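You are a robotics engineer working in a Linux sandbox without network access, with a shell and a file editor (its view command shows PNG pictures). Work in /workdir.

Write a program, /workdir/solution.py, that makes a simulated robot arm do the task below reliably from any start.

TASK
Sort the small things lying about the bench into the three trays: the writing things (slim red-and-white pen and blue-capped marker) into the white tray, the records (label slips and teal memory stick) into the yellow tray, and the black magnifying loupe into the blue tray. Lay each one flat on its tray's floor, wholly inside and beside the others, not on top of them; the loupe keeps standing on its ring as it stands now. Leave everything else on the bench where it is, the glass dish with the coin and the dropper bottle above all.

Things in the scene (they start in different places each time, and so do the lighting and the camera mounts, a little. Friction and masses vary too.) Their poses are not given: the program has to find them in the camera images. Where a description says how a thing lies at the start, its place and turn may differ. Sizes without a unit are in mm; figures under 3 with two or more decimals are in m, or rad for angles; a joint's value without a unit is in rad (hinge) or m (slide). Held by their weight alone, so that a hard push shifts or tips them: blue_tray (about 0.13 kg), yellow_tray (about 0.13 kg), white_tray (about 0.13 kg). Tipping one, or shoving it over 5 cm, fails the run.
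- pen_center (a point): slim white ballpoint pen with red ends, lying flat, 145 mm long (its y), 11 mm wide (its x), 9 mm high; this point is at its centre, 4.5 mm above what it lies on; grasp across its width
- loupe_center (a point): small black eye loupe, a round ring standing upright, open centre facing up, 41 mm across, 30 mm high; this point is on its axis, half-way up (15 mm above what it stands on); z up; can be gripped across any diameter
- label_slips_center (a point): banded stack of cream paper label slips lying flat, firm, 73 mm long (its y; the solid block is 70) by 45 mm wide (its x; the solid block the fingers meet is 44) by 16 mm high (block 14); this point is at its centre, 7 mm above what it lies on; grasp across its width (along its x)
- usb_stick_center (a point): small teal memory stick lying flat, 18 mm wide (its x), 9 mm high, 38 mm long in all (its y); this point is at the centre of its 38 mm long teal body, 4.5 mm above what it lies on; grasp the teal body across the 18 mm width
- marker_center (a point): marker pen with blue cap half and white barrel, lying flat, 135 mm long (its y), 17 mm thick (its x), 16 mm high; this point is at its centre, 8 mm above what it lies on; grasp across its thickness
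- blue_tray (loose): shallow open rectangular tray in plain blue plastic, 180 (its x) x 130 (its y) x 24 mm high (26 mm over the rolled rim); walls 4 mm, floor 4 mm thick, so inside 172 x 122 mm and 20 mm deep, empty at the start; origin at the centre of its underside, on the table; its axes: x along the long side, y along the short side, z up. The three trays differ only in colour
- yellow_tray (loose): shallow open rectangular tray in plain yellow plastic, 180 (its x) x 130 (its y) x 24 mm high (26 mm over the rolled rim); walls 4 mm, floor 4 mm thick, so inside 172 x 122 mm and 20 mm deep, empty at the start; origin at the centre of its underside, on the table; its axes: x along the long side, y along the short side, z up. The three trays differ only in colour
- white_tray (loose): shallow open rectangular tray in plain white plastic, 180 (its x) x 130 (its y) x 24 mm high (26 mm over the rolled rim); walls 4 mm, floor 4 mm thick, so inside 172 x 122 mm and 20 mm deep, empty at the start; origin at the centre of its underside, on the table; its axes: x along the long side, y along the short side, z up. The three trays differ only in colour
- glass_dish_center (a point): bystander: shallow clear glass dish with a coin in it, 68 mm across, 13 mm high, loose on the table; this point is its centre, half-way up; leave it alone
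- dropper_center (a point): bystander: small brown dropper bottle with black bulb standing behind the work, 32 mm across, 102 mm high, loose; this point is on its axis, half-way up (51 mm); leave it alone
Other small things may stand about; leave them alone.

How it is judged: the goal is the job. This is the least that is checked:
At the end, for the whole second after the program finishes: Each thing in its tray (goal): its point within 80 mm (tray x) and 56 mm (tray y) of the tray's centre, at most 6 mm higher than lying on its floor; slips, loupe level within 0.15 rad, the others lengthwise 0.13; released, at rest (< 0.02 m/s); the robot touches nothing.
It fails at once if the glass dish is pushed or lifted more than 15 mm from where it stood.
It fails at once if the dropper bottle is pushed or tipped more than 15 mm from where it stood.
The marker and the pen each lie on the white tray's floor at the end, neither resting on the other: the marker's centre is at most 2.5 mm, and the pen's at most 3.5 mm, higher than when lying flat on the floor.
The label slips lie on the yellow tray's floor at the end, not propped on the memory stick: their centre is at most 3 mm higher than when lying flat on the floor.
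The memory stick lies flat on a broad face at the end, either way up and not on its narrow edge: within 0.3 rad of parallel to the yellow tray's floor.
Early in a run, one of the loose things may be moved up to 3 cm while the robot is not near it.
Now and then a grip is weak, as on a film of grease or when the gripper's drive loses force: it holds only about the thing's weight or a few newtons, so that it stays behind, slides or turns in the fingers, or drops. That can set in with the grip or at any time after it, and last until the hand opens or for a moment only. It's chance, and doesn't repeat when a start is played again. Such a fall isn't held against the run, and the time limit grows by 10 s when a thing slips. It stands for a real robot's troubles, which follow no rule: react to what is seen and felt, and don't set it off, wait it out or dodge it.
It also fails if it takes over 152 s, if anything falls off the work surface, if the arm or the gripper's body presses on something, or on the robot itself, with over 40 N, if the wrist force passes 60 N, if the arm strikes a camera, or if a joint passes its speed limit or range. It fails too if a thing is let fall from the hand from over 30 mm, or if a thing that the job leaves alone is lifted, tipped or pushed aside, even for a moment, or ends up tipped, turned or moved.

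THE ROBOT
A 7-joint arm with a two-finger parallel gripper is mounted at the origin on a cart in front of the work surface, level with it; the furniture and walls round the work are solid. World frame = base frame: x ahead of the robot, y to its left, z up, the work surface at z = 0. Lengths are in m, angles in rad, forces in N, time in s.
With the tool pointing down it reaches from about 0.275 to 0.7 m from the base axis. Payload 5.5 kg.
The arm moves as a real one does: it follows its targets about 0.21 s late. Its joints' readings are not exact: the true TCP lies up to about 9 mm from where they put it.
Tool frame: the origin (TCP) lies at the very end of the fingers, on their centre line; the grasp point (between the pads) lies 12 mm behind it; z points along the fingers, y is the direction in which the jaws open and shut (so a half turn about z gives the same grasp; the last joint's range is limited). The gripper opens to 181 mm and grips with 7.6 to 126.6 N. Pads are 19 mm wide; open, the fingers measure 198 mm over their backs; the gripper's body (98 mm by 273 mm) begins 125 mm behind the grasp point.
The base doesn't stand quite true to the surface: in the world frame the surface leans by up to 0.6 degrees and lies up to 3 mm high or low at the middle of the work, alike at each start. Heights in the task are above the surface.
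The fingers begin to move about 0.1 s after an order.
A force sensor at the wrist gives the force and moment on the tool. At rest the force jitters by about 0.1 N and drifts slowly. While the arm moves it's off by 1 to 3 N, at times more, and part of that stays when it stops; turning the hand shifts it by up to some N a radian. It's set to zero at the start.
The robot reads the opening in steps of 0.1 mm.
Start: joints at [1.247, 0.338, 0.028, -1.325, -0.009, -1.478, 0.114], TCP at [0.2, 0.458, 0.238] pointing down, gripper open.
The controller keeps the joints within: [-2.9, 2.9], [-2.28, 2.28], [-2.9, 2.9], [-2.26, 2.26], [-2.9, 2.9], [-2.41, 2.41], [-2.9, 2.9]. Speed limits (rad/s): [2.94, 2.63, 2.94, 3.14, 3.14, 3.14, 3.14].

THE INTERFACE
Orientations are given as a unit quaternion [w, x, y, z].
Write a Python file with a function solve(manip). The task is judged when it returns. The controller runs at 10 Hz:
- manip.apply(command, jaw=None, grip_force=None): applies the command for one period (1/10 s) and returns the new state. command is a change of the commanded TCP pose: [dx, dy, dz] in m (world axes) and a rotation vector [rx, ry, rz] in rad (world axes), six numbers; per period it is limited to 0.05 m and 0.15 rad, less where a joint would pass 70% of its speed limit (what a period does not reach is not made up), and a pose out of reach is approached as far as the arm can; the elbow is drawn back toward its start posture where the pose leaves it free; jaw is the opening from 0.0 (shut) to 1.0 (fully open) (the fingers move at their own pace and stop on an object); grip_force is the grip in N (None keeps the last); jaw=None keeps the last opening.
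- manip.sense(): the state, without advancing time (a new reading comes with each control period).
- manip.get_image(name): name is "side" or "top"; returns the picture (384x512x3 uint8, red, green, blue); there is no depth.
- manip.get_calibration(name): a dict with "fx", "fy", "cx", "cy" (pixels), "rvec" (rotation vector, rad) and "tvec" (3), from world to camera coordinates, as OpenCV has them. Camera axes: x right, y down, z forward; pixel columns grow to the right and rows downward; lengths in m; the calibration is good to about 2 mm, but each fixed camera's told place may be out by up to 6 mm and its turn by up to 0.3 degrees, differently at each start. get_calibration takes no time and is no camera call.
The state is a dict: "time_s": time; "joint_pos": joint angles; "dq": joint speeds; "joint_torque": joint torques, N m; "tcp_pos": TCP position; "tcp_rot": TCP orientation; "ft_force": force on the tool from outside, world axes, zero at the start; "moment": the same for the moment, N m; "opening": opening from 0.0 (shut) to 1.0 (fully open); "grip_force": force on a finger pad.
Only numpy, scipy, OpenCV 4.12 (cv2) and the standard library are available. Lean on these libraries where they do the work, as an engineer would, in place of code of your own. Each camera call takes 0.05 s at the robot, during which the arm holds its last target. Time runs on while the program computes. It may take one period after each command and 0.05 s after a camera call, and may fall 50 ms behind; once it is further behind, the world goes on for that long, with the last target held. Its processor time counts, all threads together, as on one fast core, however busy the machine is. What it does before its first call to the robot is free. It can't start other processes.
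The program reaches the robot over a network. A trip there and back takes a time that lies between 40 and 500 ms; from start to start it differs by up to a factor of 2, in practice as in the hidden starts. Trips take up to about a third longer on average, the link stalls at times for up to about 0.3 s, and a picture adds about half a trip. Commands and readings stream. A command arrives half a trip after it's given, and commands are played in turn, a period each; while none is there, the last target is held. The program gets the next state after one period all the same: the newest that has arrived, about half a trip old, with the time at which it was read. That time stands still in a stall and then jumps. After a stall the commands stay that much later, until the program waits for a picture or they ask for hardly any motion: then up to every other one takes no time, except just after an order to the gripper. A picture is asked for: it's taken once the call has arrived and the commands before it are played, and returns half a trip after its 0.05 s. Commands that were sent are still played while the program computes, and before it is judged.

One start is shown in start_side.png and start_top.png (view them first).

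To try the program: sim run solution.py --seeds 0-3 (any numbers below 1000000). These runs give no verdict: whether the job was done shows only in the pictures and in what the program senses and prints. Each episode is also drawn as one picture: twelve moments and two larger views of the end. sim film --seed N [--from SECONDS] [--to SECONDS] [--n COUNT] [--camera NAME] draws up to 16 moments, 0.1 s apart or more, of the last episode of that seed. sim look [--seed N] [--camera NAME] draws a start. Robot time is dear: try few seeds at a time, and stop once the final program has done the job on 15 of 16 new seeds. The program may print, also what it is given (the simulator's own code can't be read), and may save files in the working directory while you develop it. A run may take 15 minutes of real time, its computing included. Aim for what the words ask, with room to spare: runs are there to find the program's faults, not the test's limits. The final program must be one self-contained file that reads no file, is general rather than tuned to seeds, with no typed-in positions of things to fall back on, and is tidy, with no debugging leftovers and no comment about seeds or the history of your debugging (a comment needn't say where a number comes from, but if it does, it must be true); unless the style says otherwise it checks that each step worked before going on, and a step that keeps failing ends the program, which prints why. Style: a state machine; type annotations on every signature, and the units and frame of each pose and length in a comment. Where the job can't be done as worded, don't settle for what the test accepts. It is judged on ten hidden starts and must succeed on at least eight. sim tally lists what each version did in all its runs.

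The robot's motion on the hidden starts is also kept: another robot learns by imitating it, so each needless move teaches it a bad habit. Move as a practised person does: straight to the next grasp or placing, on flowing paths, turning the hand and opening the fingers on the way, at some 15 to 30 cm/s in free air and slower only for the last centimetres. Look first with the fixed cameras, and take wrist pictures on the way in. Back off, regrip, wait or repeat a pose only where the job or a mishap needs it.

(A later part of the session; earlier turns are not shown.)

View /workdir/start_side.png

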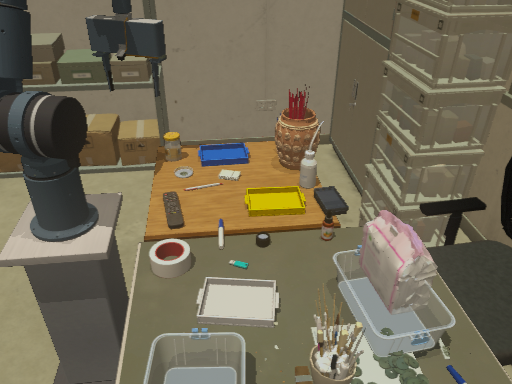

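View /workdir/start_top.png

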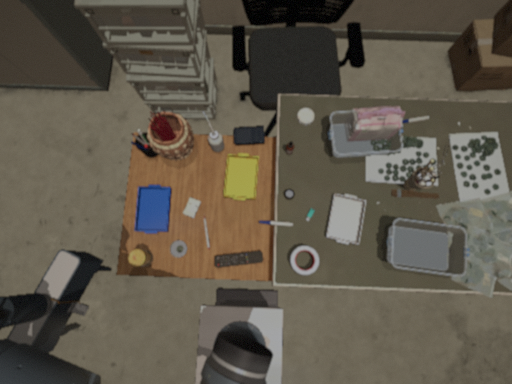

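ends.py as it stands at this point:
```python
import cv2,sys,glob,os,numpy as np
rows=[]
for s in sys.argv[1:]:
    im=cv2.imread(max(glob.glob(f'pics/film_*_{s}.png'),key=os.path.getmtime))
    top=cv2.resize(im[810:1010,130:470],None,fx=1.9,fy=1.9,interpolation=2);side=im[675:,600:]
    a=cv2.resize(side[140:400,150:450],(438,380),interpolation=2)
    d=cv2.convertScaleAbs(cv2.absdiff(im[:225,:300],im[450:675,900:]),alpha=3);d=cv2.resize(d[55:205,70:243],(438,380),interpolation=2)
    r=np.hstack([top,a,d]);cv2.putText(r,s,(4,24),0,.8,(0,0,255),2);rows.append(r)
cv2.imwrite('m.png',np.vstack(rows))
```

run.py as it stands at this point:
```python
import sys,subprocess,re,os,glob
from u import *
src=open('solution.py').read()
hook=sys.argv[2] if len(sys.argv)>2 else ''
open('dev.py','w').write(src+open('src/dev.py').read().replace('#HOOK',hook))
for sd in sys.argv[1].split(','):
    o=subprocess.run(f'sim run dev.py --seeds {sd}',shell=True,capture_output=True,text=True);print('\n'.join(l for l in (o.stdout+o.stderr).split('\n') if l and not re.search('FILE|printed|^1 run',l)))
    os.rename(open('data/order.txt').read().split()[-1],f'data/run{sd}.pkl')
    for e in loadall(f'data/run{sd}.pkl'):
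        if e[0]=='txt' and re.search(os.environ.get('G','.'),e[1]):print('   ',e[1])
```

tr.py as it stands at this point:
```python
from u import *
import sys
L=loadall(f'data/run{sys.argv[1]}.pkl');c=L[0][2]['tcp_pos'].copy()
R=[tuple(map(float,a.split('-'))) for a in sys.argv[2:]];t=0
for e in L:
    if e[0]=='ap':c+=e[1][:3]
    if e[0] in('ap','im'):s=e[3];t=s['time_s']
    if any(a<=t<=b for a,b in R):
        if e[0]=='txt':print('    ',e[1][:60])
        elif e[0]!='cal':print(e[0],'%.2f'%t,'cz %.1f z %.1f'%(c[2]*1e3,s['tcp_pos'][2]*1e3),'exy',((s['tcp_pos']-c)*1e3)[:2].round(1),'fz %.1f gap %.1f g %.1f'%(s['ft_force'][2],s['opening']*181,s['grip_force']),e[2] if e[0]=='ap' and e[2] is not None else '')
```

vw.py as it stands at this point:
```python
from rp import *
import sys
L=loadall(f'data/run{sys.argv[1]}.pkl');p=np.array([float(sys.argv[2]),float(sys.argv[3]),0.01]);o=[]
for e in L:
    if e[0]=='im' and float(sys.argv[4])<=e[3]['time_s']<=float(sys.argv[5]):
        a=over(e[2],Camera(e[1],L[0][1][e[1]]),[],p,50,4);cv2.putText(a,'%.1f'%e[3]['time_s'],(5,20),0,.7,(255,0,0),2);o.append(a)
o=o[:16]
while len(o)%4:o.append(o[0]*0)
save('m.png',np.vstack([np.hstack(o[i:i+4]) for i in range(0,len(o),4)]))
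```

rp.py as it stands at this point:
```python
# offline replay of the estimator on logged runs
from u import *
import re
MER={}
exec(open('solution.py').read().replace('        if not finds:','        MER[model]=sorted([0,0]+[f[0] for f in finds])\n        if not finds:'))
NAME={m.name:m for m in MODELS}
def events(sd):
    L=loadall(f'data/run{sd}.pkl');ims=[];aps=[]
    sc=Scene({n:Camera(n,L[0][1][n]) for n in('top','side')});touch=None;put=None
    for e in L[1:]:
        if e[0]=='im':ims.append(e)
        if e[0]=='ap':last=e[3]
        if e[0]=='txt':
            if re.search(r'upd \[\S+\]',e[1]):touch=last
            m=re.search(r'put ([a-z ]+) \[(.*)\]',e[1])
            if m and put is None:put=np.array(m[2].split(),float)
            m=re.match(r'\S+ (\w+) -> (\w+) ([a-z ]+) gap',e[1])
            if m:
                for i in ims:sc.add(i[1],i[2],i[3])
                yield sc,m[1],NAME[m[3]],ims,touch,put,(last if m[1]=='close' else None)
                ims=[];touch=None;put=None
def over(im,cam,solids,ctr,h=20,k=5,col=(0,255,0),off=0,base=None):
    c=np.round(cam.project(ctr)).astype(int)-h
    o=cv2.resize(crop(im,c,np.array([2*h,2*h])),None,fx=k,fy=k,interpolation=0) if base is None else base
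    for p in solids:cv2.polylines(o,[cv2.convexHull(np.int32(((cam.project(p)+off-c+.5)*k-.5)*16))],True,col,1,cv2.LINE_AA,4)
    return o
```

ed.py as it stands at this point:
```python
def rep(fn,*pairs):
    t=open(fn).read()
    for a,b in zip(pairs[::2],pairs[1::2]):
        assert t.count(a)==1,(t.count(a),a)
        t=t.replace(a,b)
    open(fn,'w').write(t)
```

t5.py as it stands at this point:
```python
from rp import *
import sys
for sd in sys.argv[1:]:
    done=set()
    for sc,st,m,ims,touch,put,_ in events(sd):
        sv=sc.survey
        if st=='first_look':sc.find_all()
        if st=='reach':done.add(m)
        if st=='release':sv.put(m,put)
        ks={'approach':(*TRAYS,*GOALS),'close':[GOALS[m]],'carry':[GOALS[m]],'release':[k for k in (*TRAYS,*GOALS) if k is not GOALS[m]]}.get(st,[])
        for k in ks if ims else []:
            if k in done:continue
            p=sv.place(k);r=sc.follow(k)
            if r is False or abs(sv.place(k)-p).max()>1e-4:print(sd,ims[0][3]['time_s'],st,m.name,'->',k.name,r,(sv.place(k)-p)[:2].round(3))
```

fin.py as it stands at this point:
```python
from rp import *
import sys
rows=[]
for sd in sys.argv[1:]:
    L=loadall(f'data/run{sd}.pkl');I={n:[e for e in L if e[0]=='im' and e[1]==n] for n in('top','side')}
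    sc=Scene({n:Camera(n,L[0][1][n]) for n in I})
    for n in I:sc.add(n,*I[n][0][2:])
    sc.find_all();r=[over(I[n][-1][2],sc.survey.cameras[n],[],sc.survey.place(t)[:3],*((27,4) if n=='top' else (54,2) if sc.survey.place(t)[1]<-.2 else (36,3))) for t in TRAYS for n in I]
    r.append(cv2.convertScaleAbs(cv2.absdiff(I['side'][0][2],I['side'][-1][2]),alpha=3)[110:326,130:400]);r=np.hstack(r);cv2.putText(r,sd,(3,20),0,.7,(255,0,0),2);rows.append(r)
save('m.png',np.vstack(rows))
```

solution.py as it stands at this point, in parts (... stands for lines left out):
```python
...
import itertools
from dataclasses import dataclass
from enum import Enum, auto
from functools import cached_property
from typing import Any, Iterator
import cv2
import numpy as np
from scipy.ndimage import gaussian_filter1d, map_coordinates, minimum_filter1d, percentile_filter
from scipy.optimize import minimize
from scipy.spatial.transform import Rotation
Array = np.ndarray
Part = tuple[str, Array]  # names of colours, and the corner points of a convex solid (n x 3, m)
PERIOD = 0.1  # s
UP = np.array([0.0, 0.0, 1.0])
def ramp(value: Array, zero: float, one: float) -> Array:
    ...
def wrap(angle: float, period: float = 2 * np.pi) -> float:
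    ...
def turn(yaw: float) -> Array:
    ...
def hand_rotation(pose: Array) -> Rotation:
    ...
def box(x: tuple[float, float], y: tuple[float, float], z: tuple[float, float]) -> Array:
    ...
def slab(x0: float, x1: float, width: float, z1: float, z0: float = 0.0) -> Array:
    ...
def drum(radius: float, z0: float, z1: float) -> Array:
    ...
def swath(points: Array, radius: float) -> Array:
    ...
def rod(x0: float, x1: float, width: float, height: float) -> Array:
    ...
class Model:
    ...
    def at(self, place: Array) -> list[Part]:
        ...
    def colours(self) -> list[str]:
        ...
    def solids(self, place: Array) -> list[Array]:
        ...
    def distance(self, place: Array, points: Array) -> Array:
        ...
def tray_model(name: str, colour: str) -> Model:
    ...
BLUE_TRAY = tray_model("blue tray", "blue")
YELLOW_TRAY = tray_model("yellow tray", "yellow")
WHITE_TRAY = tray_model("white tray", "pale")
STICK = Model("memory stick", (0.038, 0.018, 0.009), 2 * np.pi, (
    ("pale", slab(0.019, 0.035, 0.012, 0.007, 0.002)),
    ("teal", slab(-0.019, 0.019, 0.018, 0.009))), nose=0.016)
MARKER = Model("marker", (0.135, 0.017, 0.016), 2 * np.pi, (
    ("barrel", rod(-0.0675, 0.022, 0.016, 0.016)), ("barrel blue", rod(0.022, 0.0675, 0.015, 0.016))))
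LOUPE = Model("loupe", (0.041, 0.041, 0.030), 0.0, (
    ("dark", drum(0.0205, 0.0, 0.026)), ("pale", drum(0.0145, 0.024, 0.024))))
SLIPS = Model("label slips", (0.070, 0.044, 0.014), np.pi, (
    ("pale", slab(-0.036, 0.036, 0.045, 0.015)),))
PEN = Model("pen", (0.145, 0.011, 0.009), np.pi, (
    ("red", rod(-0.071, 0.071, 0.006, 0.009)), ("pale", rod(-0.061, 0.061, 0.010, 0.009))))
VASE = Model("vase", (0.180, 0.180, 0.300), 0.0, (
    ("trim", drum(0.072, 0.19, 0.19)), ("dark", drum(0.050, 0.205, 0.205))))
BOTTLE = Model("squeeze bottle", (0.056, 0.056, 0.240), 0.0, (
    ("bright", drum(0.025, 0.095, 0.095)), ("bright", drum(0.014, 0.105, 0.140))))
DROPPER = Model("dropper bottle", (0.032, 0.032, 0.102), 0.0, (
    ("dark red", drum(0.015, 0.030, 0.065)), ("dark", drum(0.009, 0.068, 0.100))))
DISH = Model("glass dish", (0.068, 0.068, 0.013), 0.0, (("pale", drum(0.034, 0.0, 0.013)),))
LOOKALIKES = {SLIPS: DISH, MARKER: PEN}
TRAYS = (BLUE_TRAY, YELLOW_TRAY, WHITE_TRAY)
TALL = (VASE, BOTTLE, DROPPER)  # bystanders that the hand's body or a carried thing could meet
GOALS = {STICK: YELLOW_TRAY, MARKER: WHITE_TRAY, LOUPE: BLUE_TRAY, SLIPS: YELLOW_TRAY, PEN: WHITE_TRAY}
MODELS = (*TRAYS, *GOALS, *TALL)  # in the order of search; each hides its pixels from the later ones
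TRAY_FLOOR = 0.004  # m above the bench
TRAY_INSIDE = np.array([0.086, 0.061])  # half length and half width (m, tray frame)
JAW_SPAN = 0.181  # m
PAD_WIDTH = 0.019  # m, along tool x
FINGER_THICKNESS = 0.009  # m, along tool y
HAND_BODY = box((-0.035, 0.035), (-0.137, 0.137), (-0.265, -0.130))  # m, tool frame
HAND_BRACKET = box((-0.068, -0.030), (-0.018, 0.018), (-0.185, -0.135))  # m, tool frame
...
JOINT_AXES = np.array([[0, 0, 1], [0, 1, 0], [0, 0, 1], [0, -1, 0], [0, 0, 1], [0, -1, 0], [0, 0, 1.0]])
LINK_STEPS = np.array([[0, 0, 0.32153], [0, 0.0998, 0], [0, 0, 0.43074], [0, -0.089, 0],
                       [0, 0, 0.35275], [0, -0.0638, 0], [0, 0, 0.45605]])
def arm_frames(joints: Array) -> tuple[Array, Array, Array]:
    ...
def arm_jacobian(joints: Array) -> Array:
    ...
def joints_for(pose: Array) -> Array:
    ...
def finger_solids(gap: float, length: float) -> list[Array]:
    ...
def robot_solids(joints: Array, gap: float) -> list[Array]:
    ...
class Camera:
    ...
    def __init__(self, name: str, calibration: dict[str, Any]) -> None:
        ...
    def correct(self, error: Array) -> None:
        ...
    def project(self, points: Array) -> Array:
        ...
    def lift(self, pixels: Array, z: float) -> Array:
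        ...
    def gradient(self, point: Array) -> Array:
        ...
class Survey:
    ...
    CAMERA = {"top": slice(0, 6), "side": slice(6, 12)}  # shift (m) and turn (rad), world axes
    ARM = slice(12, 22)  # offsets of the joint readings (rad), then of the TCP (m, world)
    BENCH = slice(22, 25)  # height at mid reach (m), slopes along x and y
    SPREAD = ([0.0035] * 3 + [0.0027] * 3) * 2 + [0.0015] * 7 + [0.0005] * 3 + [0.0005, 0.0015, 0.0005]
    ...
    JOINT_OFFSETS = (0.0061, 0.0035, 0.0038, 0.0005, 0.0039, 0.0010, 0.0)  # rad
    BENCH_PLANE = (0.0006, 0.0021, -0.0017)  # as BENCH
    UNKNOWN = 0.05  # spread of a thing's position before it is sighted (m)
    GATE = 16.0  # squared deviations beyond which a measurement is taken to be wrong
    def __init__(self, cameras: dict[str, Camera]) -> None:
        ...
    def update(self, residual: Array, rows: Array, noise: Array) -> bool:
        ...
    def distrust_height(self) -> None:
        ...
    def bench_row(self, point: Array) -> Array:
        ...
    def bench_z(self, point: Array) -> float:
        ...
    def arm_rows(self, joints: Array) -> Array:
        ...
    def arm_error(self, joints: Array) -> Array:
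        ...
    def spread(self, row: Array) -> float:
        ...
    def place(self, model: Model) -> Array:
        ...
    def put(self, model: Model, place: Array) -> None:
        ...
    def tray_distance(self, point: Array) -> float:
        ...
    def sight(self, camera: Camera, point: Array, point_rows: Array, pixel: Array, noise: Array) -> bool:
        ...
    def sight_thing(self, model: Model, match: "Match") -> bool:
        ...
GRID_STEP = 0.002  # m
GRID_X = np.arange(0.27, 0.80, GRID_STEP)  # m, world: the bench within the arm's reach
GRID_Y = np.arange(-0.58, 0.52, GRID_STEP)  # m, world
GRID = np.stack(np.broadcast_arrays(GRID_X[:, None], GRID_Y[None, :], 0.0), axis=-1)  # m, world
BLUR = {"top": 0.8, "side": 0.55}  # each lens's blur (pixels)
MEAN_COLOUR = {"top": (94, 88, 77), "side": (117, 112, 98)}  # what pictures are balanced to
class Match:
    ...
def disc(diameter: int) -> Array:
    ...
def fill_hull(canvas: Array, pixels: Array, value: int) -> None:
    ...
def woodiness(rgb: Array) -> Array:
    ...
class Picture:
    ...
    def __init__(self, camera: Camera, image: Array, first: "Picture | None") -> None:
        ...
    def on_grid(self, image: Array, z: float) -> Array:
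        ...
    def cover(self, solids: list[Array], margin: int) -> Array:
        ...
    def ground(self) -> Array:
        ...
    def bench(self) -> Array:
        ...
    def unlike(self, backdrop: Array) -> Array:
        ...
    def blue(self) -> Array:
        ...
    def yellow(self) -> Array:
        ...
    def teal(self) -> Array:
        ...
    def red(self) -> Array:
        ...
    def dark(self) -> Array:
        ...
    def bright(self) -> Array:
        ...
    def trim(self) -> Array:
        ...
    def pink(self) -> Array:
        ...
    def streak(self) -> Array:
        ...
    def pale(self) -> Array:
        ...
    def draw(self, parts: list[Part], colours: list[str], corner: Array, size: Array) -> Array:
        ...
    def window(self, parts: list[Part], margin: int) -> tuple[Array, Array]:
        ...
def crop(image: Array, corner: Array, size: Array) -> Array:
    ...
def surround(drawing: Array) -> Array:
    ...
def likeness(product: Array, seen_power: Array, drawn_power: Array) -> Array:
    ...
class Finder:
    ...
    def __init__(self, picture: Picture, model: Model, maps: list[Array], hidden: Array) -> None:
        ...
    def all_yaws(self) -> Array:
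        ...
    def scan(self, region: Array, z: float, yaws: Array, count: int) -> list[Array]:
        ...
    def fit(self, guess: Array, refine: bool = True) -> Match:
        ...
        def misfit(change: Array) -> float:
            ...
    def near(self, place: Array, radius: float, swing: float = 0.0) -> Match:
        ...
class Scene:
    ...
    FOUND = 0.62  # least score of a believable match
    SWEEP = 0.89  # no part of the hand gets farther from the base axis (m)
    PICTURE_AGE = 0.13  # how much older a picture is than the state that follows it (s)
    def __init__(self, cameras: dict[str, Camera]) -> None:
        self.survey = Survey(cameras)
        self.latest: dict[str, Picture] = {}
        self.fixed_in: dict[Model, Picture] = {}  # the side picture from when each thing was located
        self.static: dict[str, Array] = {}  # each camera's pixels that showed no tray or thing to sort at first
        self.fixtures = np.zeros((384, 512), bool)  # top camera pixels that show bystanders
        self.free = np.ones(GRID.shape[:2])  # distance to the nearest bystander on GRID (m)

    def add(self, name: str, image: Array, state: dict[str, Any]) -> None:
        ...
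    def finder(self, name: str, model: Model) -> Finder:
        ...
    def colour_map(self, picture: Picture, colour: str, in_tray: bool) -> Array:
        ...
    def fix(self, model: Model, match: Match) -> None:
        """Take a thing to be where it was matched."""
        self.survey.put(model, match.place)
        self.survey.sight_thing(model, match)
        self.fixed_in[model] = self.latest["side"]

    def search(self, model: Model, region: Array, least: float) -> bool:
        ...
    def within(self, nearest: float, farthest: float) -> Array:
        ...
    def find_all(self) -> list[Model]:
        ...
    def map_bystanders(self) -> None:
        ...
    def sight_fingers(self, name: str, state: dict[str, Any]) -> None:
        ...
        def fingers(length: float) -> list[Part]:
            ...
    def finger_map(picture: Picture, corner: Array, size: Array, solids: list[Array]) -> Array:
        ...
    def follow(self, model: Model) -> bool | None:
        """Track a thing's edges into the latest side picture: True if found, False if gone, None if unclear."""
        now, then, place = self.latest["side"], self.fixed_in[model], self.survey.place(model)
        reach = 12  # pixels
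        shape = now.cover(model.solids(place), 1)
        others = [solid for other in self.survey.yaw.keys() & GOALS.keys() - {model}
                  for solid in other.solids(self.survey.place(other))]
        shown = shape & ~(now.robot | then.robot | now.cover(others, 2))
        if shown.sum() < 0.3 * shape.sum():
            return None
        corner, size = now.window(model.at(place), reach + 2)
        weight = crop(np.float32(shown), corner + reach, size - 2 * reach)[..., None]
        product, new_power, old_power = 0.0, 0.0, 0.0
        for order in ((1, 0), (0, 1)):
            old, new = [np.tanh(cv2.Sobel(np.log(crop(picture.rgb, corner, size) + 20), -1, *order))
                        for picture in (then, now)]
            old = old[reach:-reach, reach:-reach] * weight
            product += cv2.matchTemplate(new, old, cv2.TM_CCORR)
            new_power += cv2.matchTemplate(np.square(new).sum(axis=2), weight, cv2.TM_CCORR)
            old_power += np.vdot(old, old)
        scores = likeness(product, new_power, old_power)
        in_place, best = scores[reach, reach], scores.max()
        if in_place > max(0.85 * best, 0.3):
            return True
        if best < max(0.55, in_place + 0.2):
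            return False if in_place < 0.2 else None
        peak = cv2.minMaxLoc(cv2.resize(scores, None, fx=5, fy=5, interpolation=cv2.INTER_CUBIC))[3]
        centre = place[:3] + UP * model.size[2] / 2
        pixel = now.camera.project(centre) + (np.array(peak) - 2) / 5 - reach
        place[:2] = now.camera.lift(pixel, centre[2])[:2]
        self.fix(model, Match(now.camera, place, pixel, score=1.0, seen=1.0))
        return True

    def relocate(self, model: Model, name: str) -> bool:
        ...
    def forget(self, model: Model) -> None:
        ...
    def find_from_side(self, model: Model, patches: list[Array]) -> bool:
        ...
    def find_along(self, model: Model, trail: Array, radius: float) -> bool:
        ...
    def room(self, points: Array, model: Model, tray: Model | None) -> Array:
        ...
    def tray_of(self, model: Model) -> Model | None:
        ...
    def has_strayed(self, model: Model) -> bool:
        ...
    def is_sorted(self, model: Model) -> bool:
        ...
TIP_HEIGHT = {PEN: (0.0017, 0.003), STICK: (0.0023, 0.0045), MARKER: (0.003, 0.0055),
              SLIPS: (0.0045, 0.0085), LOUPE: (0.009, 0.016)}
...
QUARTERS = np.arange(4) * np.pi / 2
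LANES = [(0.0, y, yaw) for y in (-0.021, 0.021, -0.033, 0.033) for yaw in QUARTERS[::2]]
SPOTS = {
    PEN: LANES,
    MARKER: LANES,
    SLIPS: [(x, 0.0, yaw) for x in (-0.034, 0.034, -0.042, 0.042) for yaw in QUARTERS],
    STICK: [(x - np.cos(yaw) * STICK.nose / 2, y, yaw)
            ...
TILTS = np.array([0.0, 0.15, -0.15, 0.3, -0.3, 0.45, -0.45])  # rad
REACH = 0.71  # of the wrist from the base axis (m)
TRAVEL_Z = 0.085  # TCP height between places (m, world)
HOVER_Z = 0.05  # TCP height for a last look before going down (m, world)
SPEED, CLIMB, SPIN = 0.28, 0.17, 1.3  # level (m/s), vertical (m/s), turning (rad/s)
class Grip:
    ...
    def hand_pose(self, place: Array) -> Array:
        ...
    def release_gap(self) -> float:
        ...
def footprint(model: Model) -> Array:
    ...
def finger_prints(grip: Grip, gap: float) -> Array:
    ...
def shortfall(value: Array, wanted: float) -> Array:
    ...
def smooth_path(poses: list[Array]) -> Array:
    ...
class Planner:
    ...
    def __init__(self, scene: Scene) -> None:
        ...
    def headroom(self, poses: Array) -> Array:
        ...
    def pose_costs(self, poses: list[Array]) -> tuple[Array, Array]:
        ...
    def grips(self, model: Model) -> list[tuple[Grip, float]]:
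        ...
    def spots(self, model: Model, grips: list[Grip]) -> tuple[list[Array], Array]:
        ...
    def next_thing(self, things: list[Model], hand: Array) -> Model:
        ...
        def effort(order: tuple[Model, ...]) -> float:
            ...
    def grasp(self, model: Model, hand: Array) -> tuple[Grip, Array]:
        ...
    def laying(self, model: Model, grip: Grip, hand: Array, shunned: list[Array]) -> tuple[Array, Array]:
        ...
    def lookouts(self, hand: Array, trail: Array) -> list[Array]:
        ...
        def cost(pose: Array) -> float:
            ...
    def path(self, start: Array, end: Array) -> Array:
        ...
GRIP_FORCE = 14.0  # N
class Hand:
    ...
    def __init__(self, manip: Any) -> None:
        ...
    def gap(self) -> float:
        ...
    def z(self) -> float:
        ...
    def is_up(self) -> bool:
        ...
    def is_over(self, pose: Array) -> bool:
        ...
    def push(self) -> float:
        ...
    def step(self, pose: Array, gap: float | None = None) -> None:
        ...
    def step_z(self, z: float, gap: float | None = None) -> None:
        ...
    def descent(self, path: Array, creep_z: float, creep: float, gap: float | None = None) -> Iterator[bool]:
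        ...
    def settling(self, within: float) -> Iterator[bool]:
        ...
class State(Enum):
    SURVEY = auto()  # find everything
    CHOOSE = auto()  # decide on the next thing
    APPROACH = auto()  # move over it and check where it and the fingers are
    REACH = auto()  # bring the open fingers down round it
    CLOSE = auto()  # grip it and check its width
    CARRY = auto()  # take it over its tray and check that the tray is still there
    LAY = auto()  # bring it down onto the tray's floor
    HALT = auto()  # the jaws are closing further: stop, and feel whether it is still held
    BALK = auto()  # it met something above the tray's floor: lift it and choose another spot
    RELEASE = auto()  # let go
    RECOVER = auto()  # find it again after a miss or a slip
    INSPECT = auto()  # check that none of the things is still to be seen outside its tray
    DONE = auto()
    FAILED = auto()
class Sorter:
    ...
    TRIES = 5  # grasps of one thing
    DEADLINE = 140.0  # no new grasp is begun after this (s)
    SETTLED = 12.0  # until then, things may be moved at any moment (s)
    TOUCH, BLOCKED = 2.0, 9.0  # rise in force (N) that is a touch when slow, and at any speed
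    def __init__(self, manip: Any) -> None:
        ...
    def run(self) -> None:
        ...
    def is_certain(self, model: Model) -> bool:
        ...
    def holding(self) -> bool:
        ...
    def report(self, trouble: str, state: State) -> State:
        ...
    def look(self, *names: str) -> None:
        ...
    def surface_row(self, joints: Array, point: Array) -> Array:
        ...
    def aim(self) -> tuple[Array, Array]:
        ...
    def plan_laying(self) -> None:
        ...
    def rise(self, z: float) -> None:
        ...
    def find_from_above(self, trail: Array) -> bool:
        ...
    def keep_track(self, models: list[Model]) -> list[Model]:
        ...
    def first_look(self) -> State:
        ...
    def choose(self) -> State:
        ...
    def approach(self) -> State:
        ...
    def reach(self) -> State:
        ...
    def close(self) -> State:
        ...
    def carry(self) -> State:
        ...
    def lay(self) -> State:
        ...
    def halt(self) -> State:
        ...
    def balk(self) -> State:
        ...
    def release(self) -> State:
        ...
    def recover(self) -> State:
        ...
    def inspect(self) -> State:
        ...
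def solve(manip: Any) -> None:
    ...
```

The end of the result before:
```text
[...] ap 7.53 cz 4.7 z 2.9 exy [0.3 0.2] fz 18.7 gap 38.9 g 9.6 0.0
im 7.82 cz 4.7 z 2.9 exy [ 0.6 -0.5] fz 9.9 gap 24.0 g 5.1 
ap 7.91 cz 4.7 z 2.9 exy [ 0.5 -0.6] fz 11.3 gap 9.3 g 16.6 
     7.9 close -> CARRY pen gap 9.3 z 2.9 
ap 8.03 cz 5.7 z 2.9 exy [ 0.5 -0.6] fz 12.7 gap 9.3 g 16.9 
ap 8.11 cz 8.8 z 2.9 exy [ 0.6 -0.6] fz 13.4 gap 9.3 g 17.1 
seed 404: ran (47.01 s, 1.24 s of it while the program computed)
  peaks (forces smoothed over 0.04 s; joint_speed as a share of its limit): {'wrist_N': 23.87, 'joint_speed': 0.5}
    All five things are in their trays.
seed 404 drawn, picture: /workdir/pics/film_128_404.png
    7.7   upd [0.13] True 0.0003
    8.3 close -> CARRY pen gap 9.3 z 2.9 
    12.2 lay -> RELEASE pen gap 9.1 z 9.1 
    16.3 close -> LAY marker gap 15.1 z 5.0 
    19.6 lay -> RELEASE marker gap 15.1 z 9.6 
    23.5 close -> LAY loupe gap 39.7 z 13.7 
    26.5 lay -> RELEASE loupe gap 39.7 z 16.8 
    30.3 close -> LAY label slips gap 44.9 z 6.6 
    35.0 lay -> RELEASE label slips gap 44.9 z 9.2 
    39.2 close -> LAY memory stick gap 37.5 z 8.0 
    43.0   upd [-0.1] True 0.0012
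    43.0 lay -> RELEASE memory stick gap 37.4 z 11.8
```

```bash
cd /workdir; awk 'length>120' solution.py; md5sum solution.py; sim run solution.py --seeds 500-503 | grep -v 'drawn\|printed'; python3 ends.py 500 501 502 503
```

View /workdir/m.png

```text
4ce70aa8ab8dd0ea7bfbb5276fbbf837  solution.py
seed 500: stopped at 32.92 s: the force at the wrist passed 60 N (32.92 s, 1.55 s of it while the program computed)
  peaks (forces smoothed over 0.04 s; joint_speed as a share of its limit): {'wrist_N': 66.79, 'joint_speed': 0.52}
seed 501: ran (48.34 s, 1.29 s of it while the program computed)
  peaks (forces smoothed over 0.04 s; joint_speed as a share of its limit): {'wrist_N': 29.04, 'joint_speed': 0.36}
    All five things are in their trays.
seed 502: ran (48.48 s, 1.33 s of it while the program computed)
  peaks (forces smoothed over 0.04 s; joint_speed as a share of its limit): {'wrist_N': 39.62, 'joint_speed': 0.5}
    All five things are in their trays.
seed 503: ran (43.19 s, 1.03 s of it while the program computed)
  peaks (forces smoothed over 0.04 s; joint_speed as a share of its limit): {'wrist_N': 25.14, 'joint_speed': 0.45}
    All five things are in their trays.
4 run
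```

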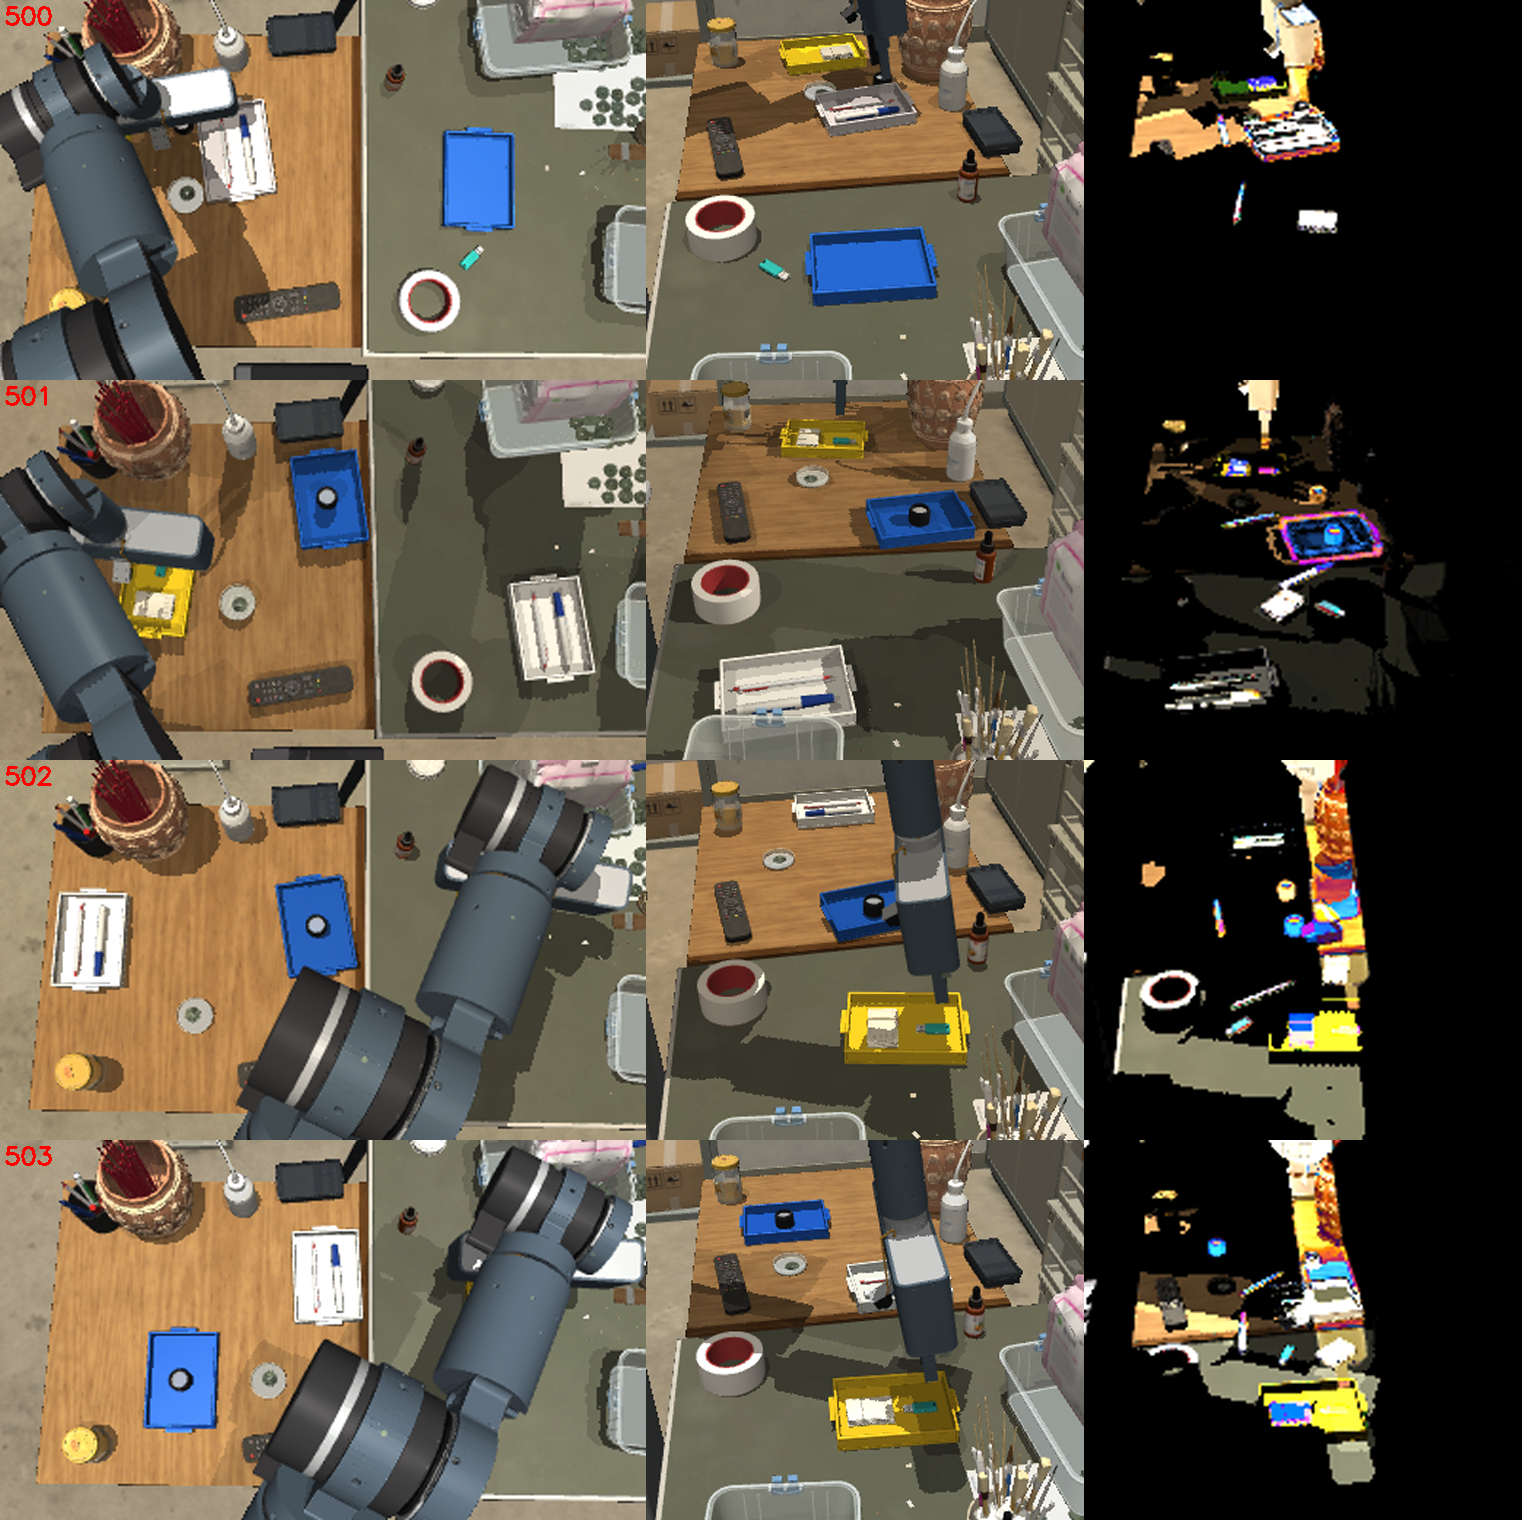

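```bash
cd /workdir; G='!!!|choose|FIX|GONE|approach|upd' python3 run.py 500; python3 tr.py 500 0-60 | tail -16; python3 vw.py 500 .62 .2 0 60; python3 - <<'E'
from rp import *
for sc,*_ in events(500):
    sc.find_all();print({m.name:sc.survey.place(m).round(3).tolist() for m in sc.survey.yaw});break
E
```

View /workdir/m.png

```text
seed 500: stopped at 32.05 s: the force at the wrist passed 60 N (32.05 s, 0.94 s of it while the program computed)
  peaks (forces smoothed over 0.04 s; joint_speed as a share of its limit): {'wrist_N': 62.34, 'joint_speed': 0.52}
seed 500 drawn, picture: /workdir/pics/film_133_500.png
    1.3   upd [-0.25 -0.75] True 1.1199
    1.3   upd [0.75 0.  ] True 0.3923
    1.3 choose -> APPROACH marker gap 181.0 z 238.1 ([0.463, 0.155, 0.0, 1.641, 0.0], {'offset': 0.0, 'angle': 6.283, 'width': 0.017, 'gap': 0.045, 'tilt': 0.0, 'slack': 0.014})
    4.0   upd [ 0. -1.] True 0.35
    4.0   FIX white tray side [0.611, 0.12, 0.001, 0.158] 1.0 1.0
    4.0 approach -> REACH marker gap 45.0 z 54.4 ([0.463, 0.154, 0.0, 1.641, 0.0], {'offset': 0.0, 'angle': 6.283, 'width': 0.017, 'gap': 0.045, 'tilt': 0.0, 'slack': 0.014})
    7.3   upd [0.35] True 0.0003
    12.4 choose -> REACH pen gap 25.6 z 9.3 ([0.482, -0.127, 0.001, 1.371, 0.0], {'offset': 0.0, 'angle': 6.283, 'width': 0.011, 'gap': 0.039, 'tilt': 0.0, 'slack': 0.014})
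    20.1   FIX loupe side [0.661, 0.246, 0.001, 0.0] 1.0 1.0
    20.1 choose -> REACH label slips gap 18.4 z 8.1 ([0.629, -0.213, 0.001, -0.241, 0.0], {'offset': 0.0, 'angle': 3.142, 'width': 0.044, 'gap': 0.072, 'tilt': 0.0, 'slack': 0.014})
    29.1 choose -> APPROACH loupe gap 55.2 z 9.7 ([0.661, 0.246, 0.001, 0.196, -0.15], {'offset': 0.0, 'angle': 6.48, 'width': 0.041, 'gap': 0.061, 'tilt': -0.15, 'slack': 0.01})
    31.2   upd [-0.25 -1.5 ] True 0.35
    31.3 approach -> REACH loupe gap 61.1 z 55.4 ([0.661, 0.244, 0.001, 0.196, -0.15], {'offset': 0.0, 'angle': 6.48, 'width': 0.041, 'gap': 0.061, 'tilt': -0.15, 'slack': 0.01})
ap 30.21 cz 83.5 z 71.9 exy [-42.5  80.2] fz 0.2 gap 55.9 g 0.0 
ap 30.29 cz 80.0 z 79.0 exy [-48.   89.9] fz 0.9 gap 59.8 g 0.0 
ap 30.39 cz 74.0 z 83.2 exy [-46.4  85.5] fz 0.5 gap 60.8 g 0.0 
ap 30.52 cz 66.5 z 86.1 exy [-36.   68.1] fz 1.1 gap 60.9 g 0.0 
ap 30.62 cz 59.2 z 85.6 exy [-25.3  50. ] fz 0.7 gap 61.1 g 0.0 
ap 30.73 cz 53.8 z 82.5 exy [-15.8  33.3] fz 1.2 gap 61.1 g 0.0 
ap 30.80 cz 50.9 z 78.6 exy [-9.9 22.6] fz -0.6 gap 61.1 g 0.0 
im 31.25 cz 50.9 z 55.4 exy [0.5 2.1] fz 0.2 gap 61.1 g 0.0 
     31.2   upd [-0.25 -1.5 ] True 0.35
     31.3 approach -> REACH loupe gap 61.1 z 55.4 ([0.661, 0.244,
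ap 31.42 cz 46.8 z 52.2 exy [0.1 1.8] fz 0.1 gap 61.1 g 0.0 
ap 31.54 cz 41.1 z 52.0 exy [0.2 1.7] fz 0.1 gap 61.1 g 0.0 
ap 31.62 cz 33.3 z 51.8 exy [0.5 2. ] fz 0.6 gap 61.1 g 0.0 
ap 31.73 cz 25.9 z 49.5 exy [0.9 2.1] fz -0.2 gap 61.1 g 0.0 
ap 31.83 cz 21.2 z 45.0 exy [0.8 1.9] fz 0.0 gap 61.1 g 0.0 
ap 31.93 cz 18.0 z 38.7 exy [0.7 1. ] fz -0.0 gap 61.1 g 0.0 
{'blue tray': [0.561, -0.339, 0.001, -0.031], 'yellow tray': [0.549, 0.38, 0.0, 0.113], 'white tray': [0.629, 0.097, 0.001, 0.158], 'memory stick': [0.409, -0.318, 0.001, 5.471], 'marker': [0.465, 0.155, 0.0, 1.641], 'loupe': [0.667, 0.224, 0.001, 0.0], 'label slips': [0.631, -0.212, 0.001, 2.9], 'pen': [0.485, -0.125, 0.001, 1.371], 'vase': [0.795, 0.308, 0.001, 0.0], 'squeeze bottle': [0.8, 0.133, 0.001, 0.0], 'dropper bottle': [0.752, -0.179, 0.001, 0.0]}
```

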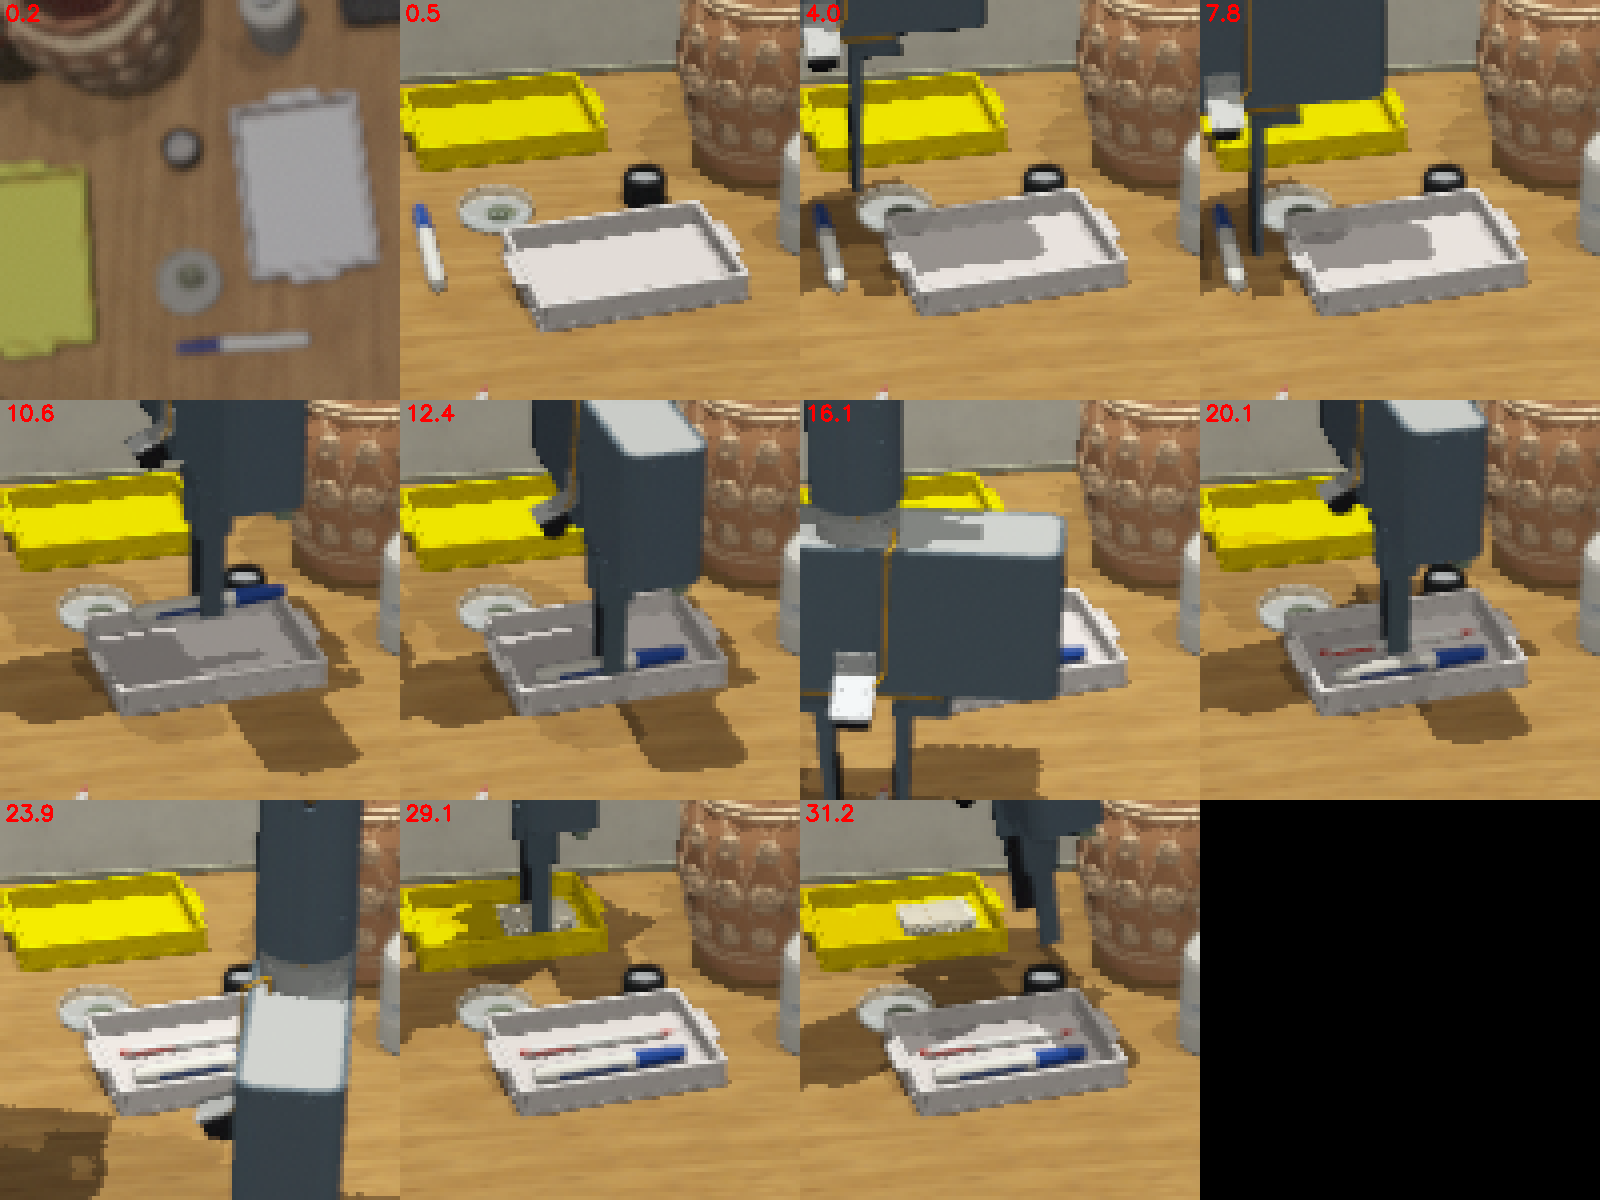

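```bash
cd /workdir; python3 - <<'E'
from ed import rep
rep('solution.py','''        self.fixed_in: dict[Model, Picture] = {}  # the side picture from when each thing was located
''','''        self.fixed_in: dict[Model, tuple[Picture, Array]] = {}  # side picture and `foreign` mask when located
''','self.fixed_in[model] = self.latest["side"]\n','''self.fixed_in[model] = self.latest["side"], self.foreign(model)

    def foreign(self, model: Model) -> Array:
        """Side camera pixels that show the other small things, or a tray in front of this one."""
        survey, picture = self.survey, self.latest["side"]
        place = survey.place(model)
        nearer = place[:3] + 0.035 * (picture.camera.position - place[:3])  # some 5 cm toward the camera
        others = [other for other in survey.yaw if other in GOALS and other is not model]
        if model in GOALS:
            others += [tray for tray in TRAYS
                       if tray.distance(survey.place(tray), nearer) < tray.distance(survey.place(tray), place)]
        return picture.cover([solid for other in others for solid in other.solids(survey.place(other))], 2)
''','''        now, then, place = self.latest["side"], self.fixed_in[model], self.survey.place(model)
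''','''        now, (then, foreign), place = self.latest["side"], self.fixed_in[model], self.survey.place(model)
''','''        others = [solid for other in self.survey.yaw.keys() & GOALS.keys() - {model}
                  for solid in other.solids(self.survey.place(other))]
        shown = shape & ~(now.robot | then.robot | now.cover(others, 2))
''','''        shown = shape & ~(now.robot | then.robot | foreign | self.foreign(model))
''','''        place[:2] = now.camera.lift(pixel, centre[2])[:2]
        self.fix(model, Match(now.camera, place, pixel, score=1.0, seen=1.0))
''','''        moved = np.r_[now.camera.lift(pixel, centre[2])[:2], place[2:]]
        if model in GOALS:  # its colours must have moved with its edges
            finder = self.finder("side", model)
            if finder.fit(moved, refine=False).score < finder.fit(place, refine=False).score:
                return None
        self.fix(model, Match(now.camera, moved, pixel, score=1.0, seen=1.0))
''')
E
python3 t5.py 2 3 7 8 9 10 11 12 105 106 305 306 500; G='!!!|choose|FIX|GONE|approach|close' python3 run.py 500; python3 fin.py 500
```

View /workdir/m.png

```text
2 3.8083 approach marker -> blue tray True [0.007 0.026]
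3 14.6167 release marker -> pen True [-0.021  0.002]
7 13.2917 release pen -> memory stick True [0.023 0.008]
7 15.8333 approach label slips -> white tray True [-0.005 -0.007]
8 4.125 approach loupe -> white tray True [0.016 0.003]
9 3.325 approach marker -> marker True [-0.014  0.02 ]
10 11.025 release marker -> memory stick True [-0.014  0.01 ]
11 3.975 approach pen -> pen True [ 0.005 -0.022]
12 4.025 approach marker -> loupe True [0.02  0.007]
105 10.8833 release loupe -> label slips True [-0.003 -0.018]
106 12.1583 release pen -> label slips True [ 0.006 -0.024]
305 10.5667 release marker -> loupe True [ 0.011 -0.016]
306 11.1167 release label slips -> pen True [ 0.005 -0.023]
306 29.7167 release memory stick -> white tray True [ 0.001 -0.004]
500 4.0 approach marker -> white tray True [-0.015  0.025]
seed 500: ran (81.18 s, 1.52 s of it while the program computed)
  peaks (forces smoothed over 0.04 s; joint_speed as a share of its limit): {'wrist_N': 17.35, 'joint_speed': 0.52}
    34.6 s: the fingers met something by the loupe
    44.4 s: the fingers met something by the loupe
    54.3 s: the fingers met something by the loupe
    64.2 s: the fingers met something by the loupe
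    75.6 s: the fingers met something by the loupe
    Stopped: no tries or time left for the loupe (the fingers met something by the loupe).
seed 500 drawn, picture: /workdir/pics/film_134_500.png
    1.2 choose -> APPROACH marker gap 181.0 z 238.1 ([0.463, 0.155, 0.0, 1.641, 0.0], {'offset': 0.0, 'angle': 6.283, 'width': 0.017, 'gap': 0.045, 'tilt': 0.0, 'slack': 0.014})
    3.9   FIX white tray side [0.611, 0.121, 0.001, 0.158] 1.0 1.0
    3.9 approach -> REACH marker gap 45.0 z 56.0 ([0.463, 0.155, 0.0, 1.641, 0.0], {'offset': 0.0, 'angle': 6.283, 'width': 0.017, 'gap': 0.045, 'tilt': 0.0, 'slack': 0.014})
    7.9 close -> CARRY marker gap 15.1 z 3.6 
    12.5 choose -> REACH pen gap 25.6 z 11.3 ([0.482, -0.125, 0.001, 1.371, 0.0], {'offset': 0.0, 'angle': 6.283, 'width': 0.011, 'gap': 0.039, 'tilt': 0.0, 'slack': 0.014})
    16.2 close -> LAY pen gap 9.3 z 3.8 
    20.1 choose -> REACH label slips gap 18.8 z 8.2 ([0.629, -0.212, 0.001, -0.241, 0.0], {'offset': 0.0, 'angle': 3.142, 'width': 0.044, 'gap': 0.072, 'tilt': 0.0, 'slack': 0.014})
    24.0 close -> LAY label slips gap 44.9 z 7.1 
    29.1 choose -> APPROACH loupe gap 55.2 z 9.7 ([0.664, 0.224, 0.001, 0.196, -0.15], {'offset': 0.0, 'angle': 6.48, 'width': 0.041, 'gap': 0.047, 'tilt': -0.15, 'slack': -0.007})
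    31.5 approach -> REACH loupe gap 47.0 z 52.7 ([0.664, 0.223, 0.001, 0.196, -0.15], {'offset': 0.0, 'angle': 6.48, 'width': 0.041, 'gap': 0.047, 'tilt': -0.15, 'slack': -0.006})
    34.6 !!! the fingers met something by the loupe
    38.8   FIX loupe top [0.663, 0.223, 0.004, 0.0] 0.85 1.0
    38.9 choose -> APPROACH loupe gap 47.0 z 160.3 ([0.664, 0.224, 0.001, 0.196, -0.15], {'offset': 0.0, 'angle': 6.48, 'width': 0.041, 'gap': 0.047, 'tilt': -0.15, 'slack': -0.006})
    41.2 approach -> REACH loupe gap 47.0 z 54.4 ([0.664, 0.223, 0.001, 0.196, -0.15], {'offset': 0.0, 'angle': 6.48, 'width': 0.041, 'gap': 0.047, 'tilt': -0.15, 'slack': -0.006})
    44.4 !!! the fingers met something by the loupe
    48.6   FIX loupe top [0.662, 0.223, 0.004, 0.0] 0.85 1.0
    48.7 choose -> APPROACH loupe gap 47.0 z 160.3 ([0.663, 0.223, 0.001, 0.196, -0.15], {'offset': 0.0, 'angle': 6.48, 'width': 0.041, 'gap': 0.047, 'tilt': -0.15, 'slack': -0.006})
    51.0   FIX white tray side [0.606, 0.114, 0.001, 0.158] 1.0 1.0
    51.1 approach -> REACH loupe gap 47.0 z 54.8 ([0.663, 0.224, 0.001, 0.196, -0.15], {'offset': 0.0, 'angle': 6.48, 'width': 0.041, 'gap': 0.047, 'tilt': -0.15, 'slack': -0.001})
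    54.3 !!! the fingers met something by the loupe
    58.5   FIX loupe top [0.662, 0.223, 0.004, 0.0] 0.84 1.0
    58.6 choose -> APPROACH loupe gap 47.0 z 160.3 ([0.663, 0.224, 0.001, 0.196, -0.15], {'offset': 0.0, 'angle': 6.48, 'width': 0.041, 'gap': 0.047, 'tilt': -0.15, 'slack': -0.001})
    60.9 approach -> REACH loupe gap 47.0 z 55.4 ([0.663, 0.224, 0.001, 0.196, -0.15], {'offset': 0.0, 'angle': 6.48, 'width': 0.041, 'gap': 0.047, 'tilt': -0.15, 'slack': -0.001})
    64.2 !!! the fingers met something by the loupe
    68.6   FIX loupe top [0.663, 0.223, 0.004, 0.0] 0.85 1.0
    68.7 choose -> APPROACH loupe gap 47.0 z 160.3 ([0.664, 0.224, 0.001, 0.196, -0.15], {'offset': 0.0, 'angle': 6.48, 'width': 0.041, 'gap': 0.047, 'tilt': -0.15, 'slack': -0.001})
    71.0   FIX white tray side [0.603, 0.109, 0.001, 0.158] 1.0 1.0
    71.0 approach -> REACH loupe gap 47.0 z 54.9 ([0.664, 0.224, 0.001, 0.393, 0.0], {'offset': 0.0, 'angle': 6.676, 'width': 0.041, 'gap': 0.047, 'tilt': 0.0, 'slack': 0.003})
    75.6 !!! the fingers met something by the loupe
    79.8   FIX loupe top [0.663, 0.223, 0.004, 0.0] 0.84 1.0
    79.8 !!! no tries or time left for the loupe (the fingers met something by the loupe)
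    79.8 choose -> FAILED loupe gap 47.0 z 160.3 ([0.664, 0.224, 0.001, 0.393, 0.0], {'offset': 0.0, 'angle': 6.676, 'width': 0.041, 'gap': 0.047, 'tilt': 0.0, 'slack': 0.003})
```

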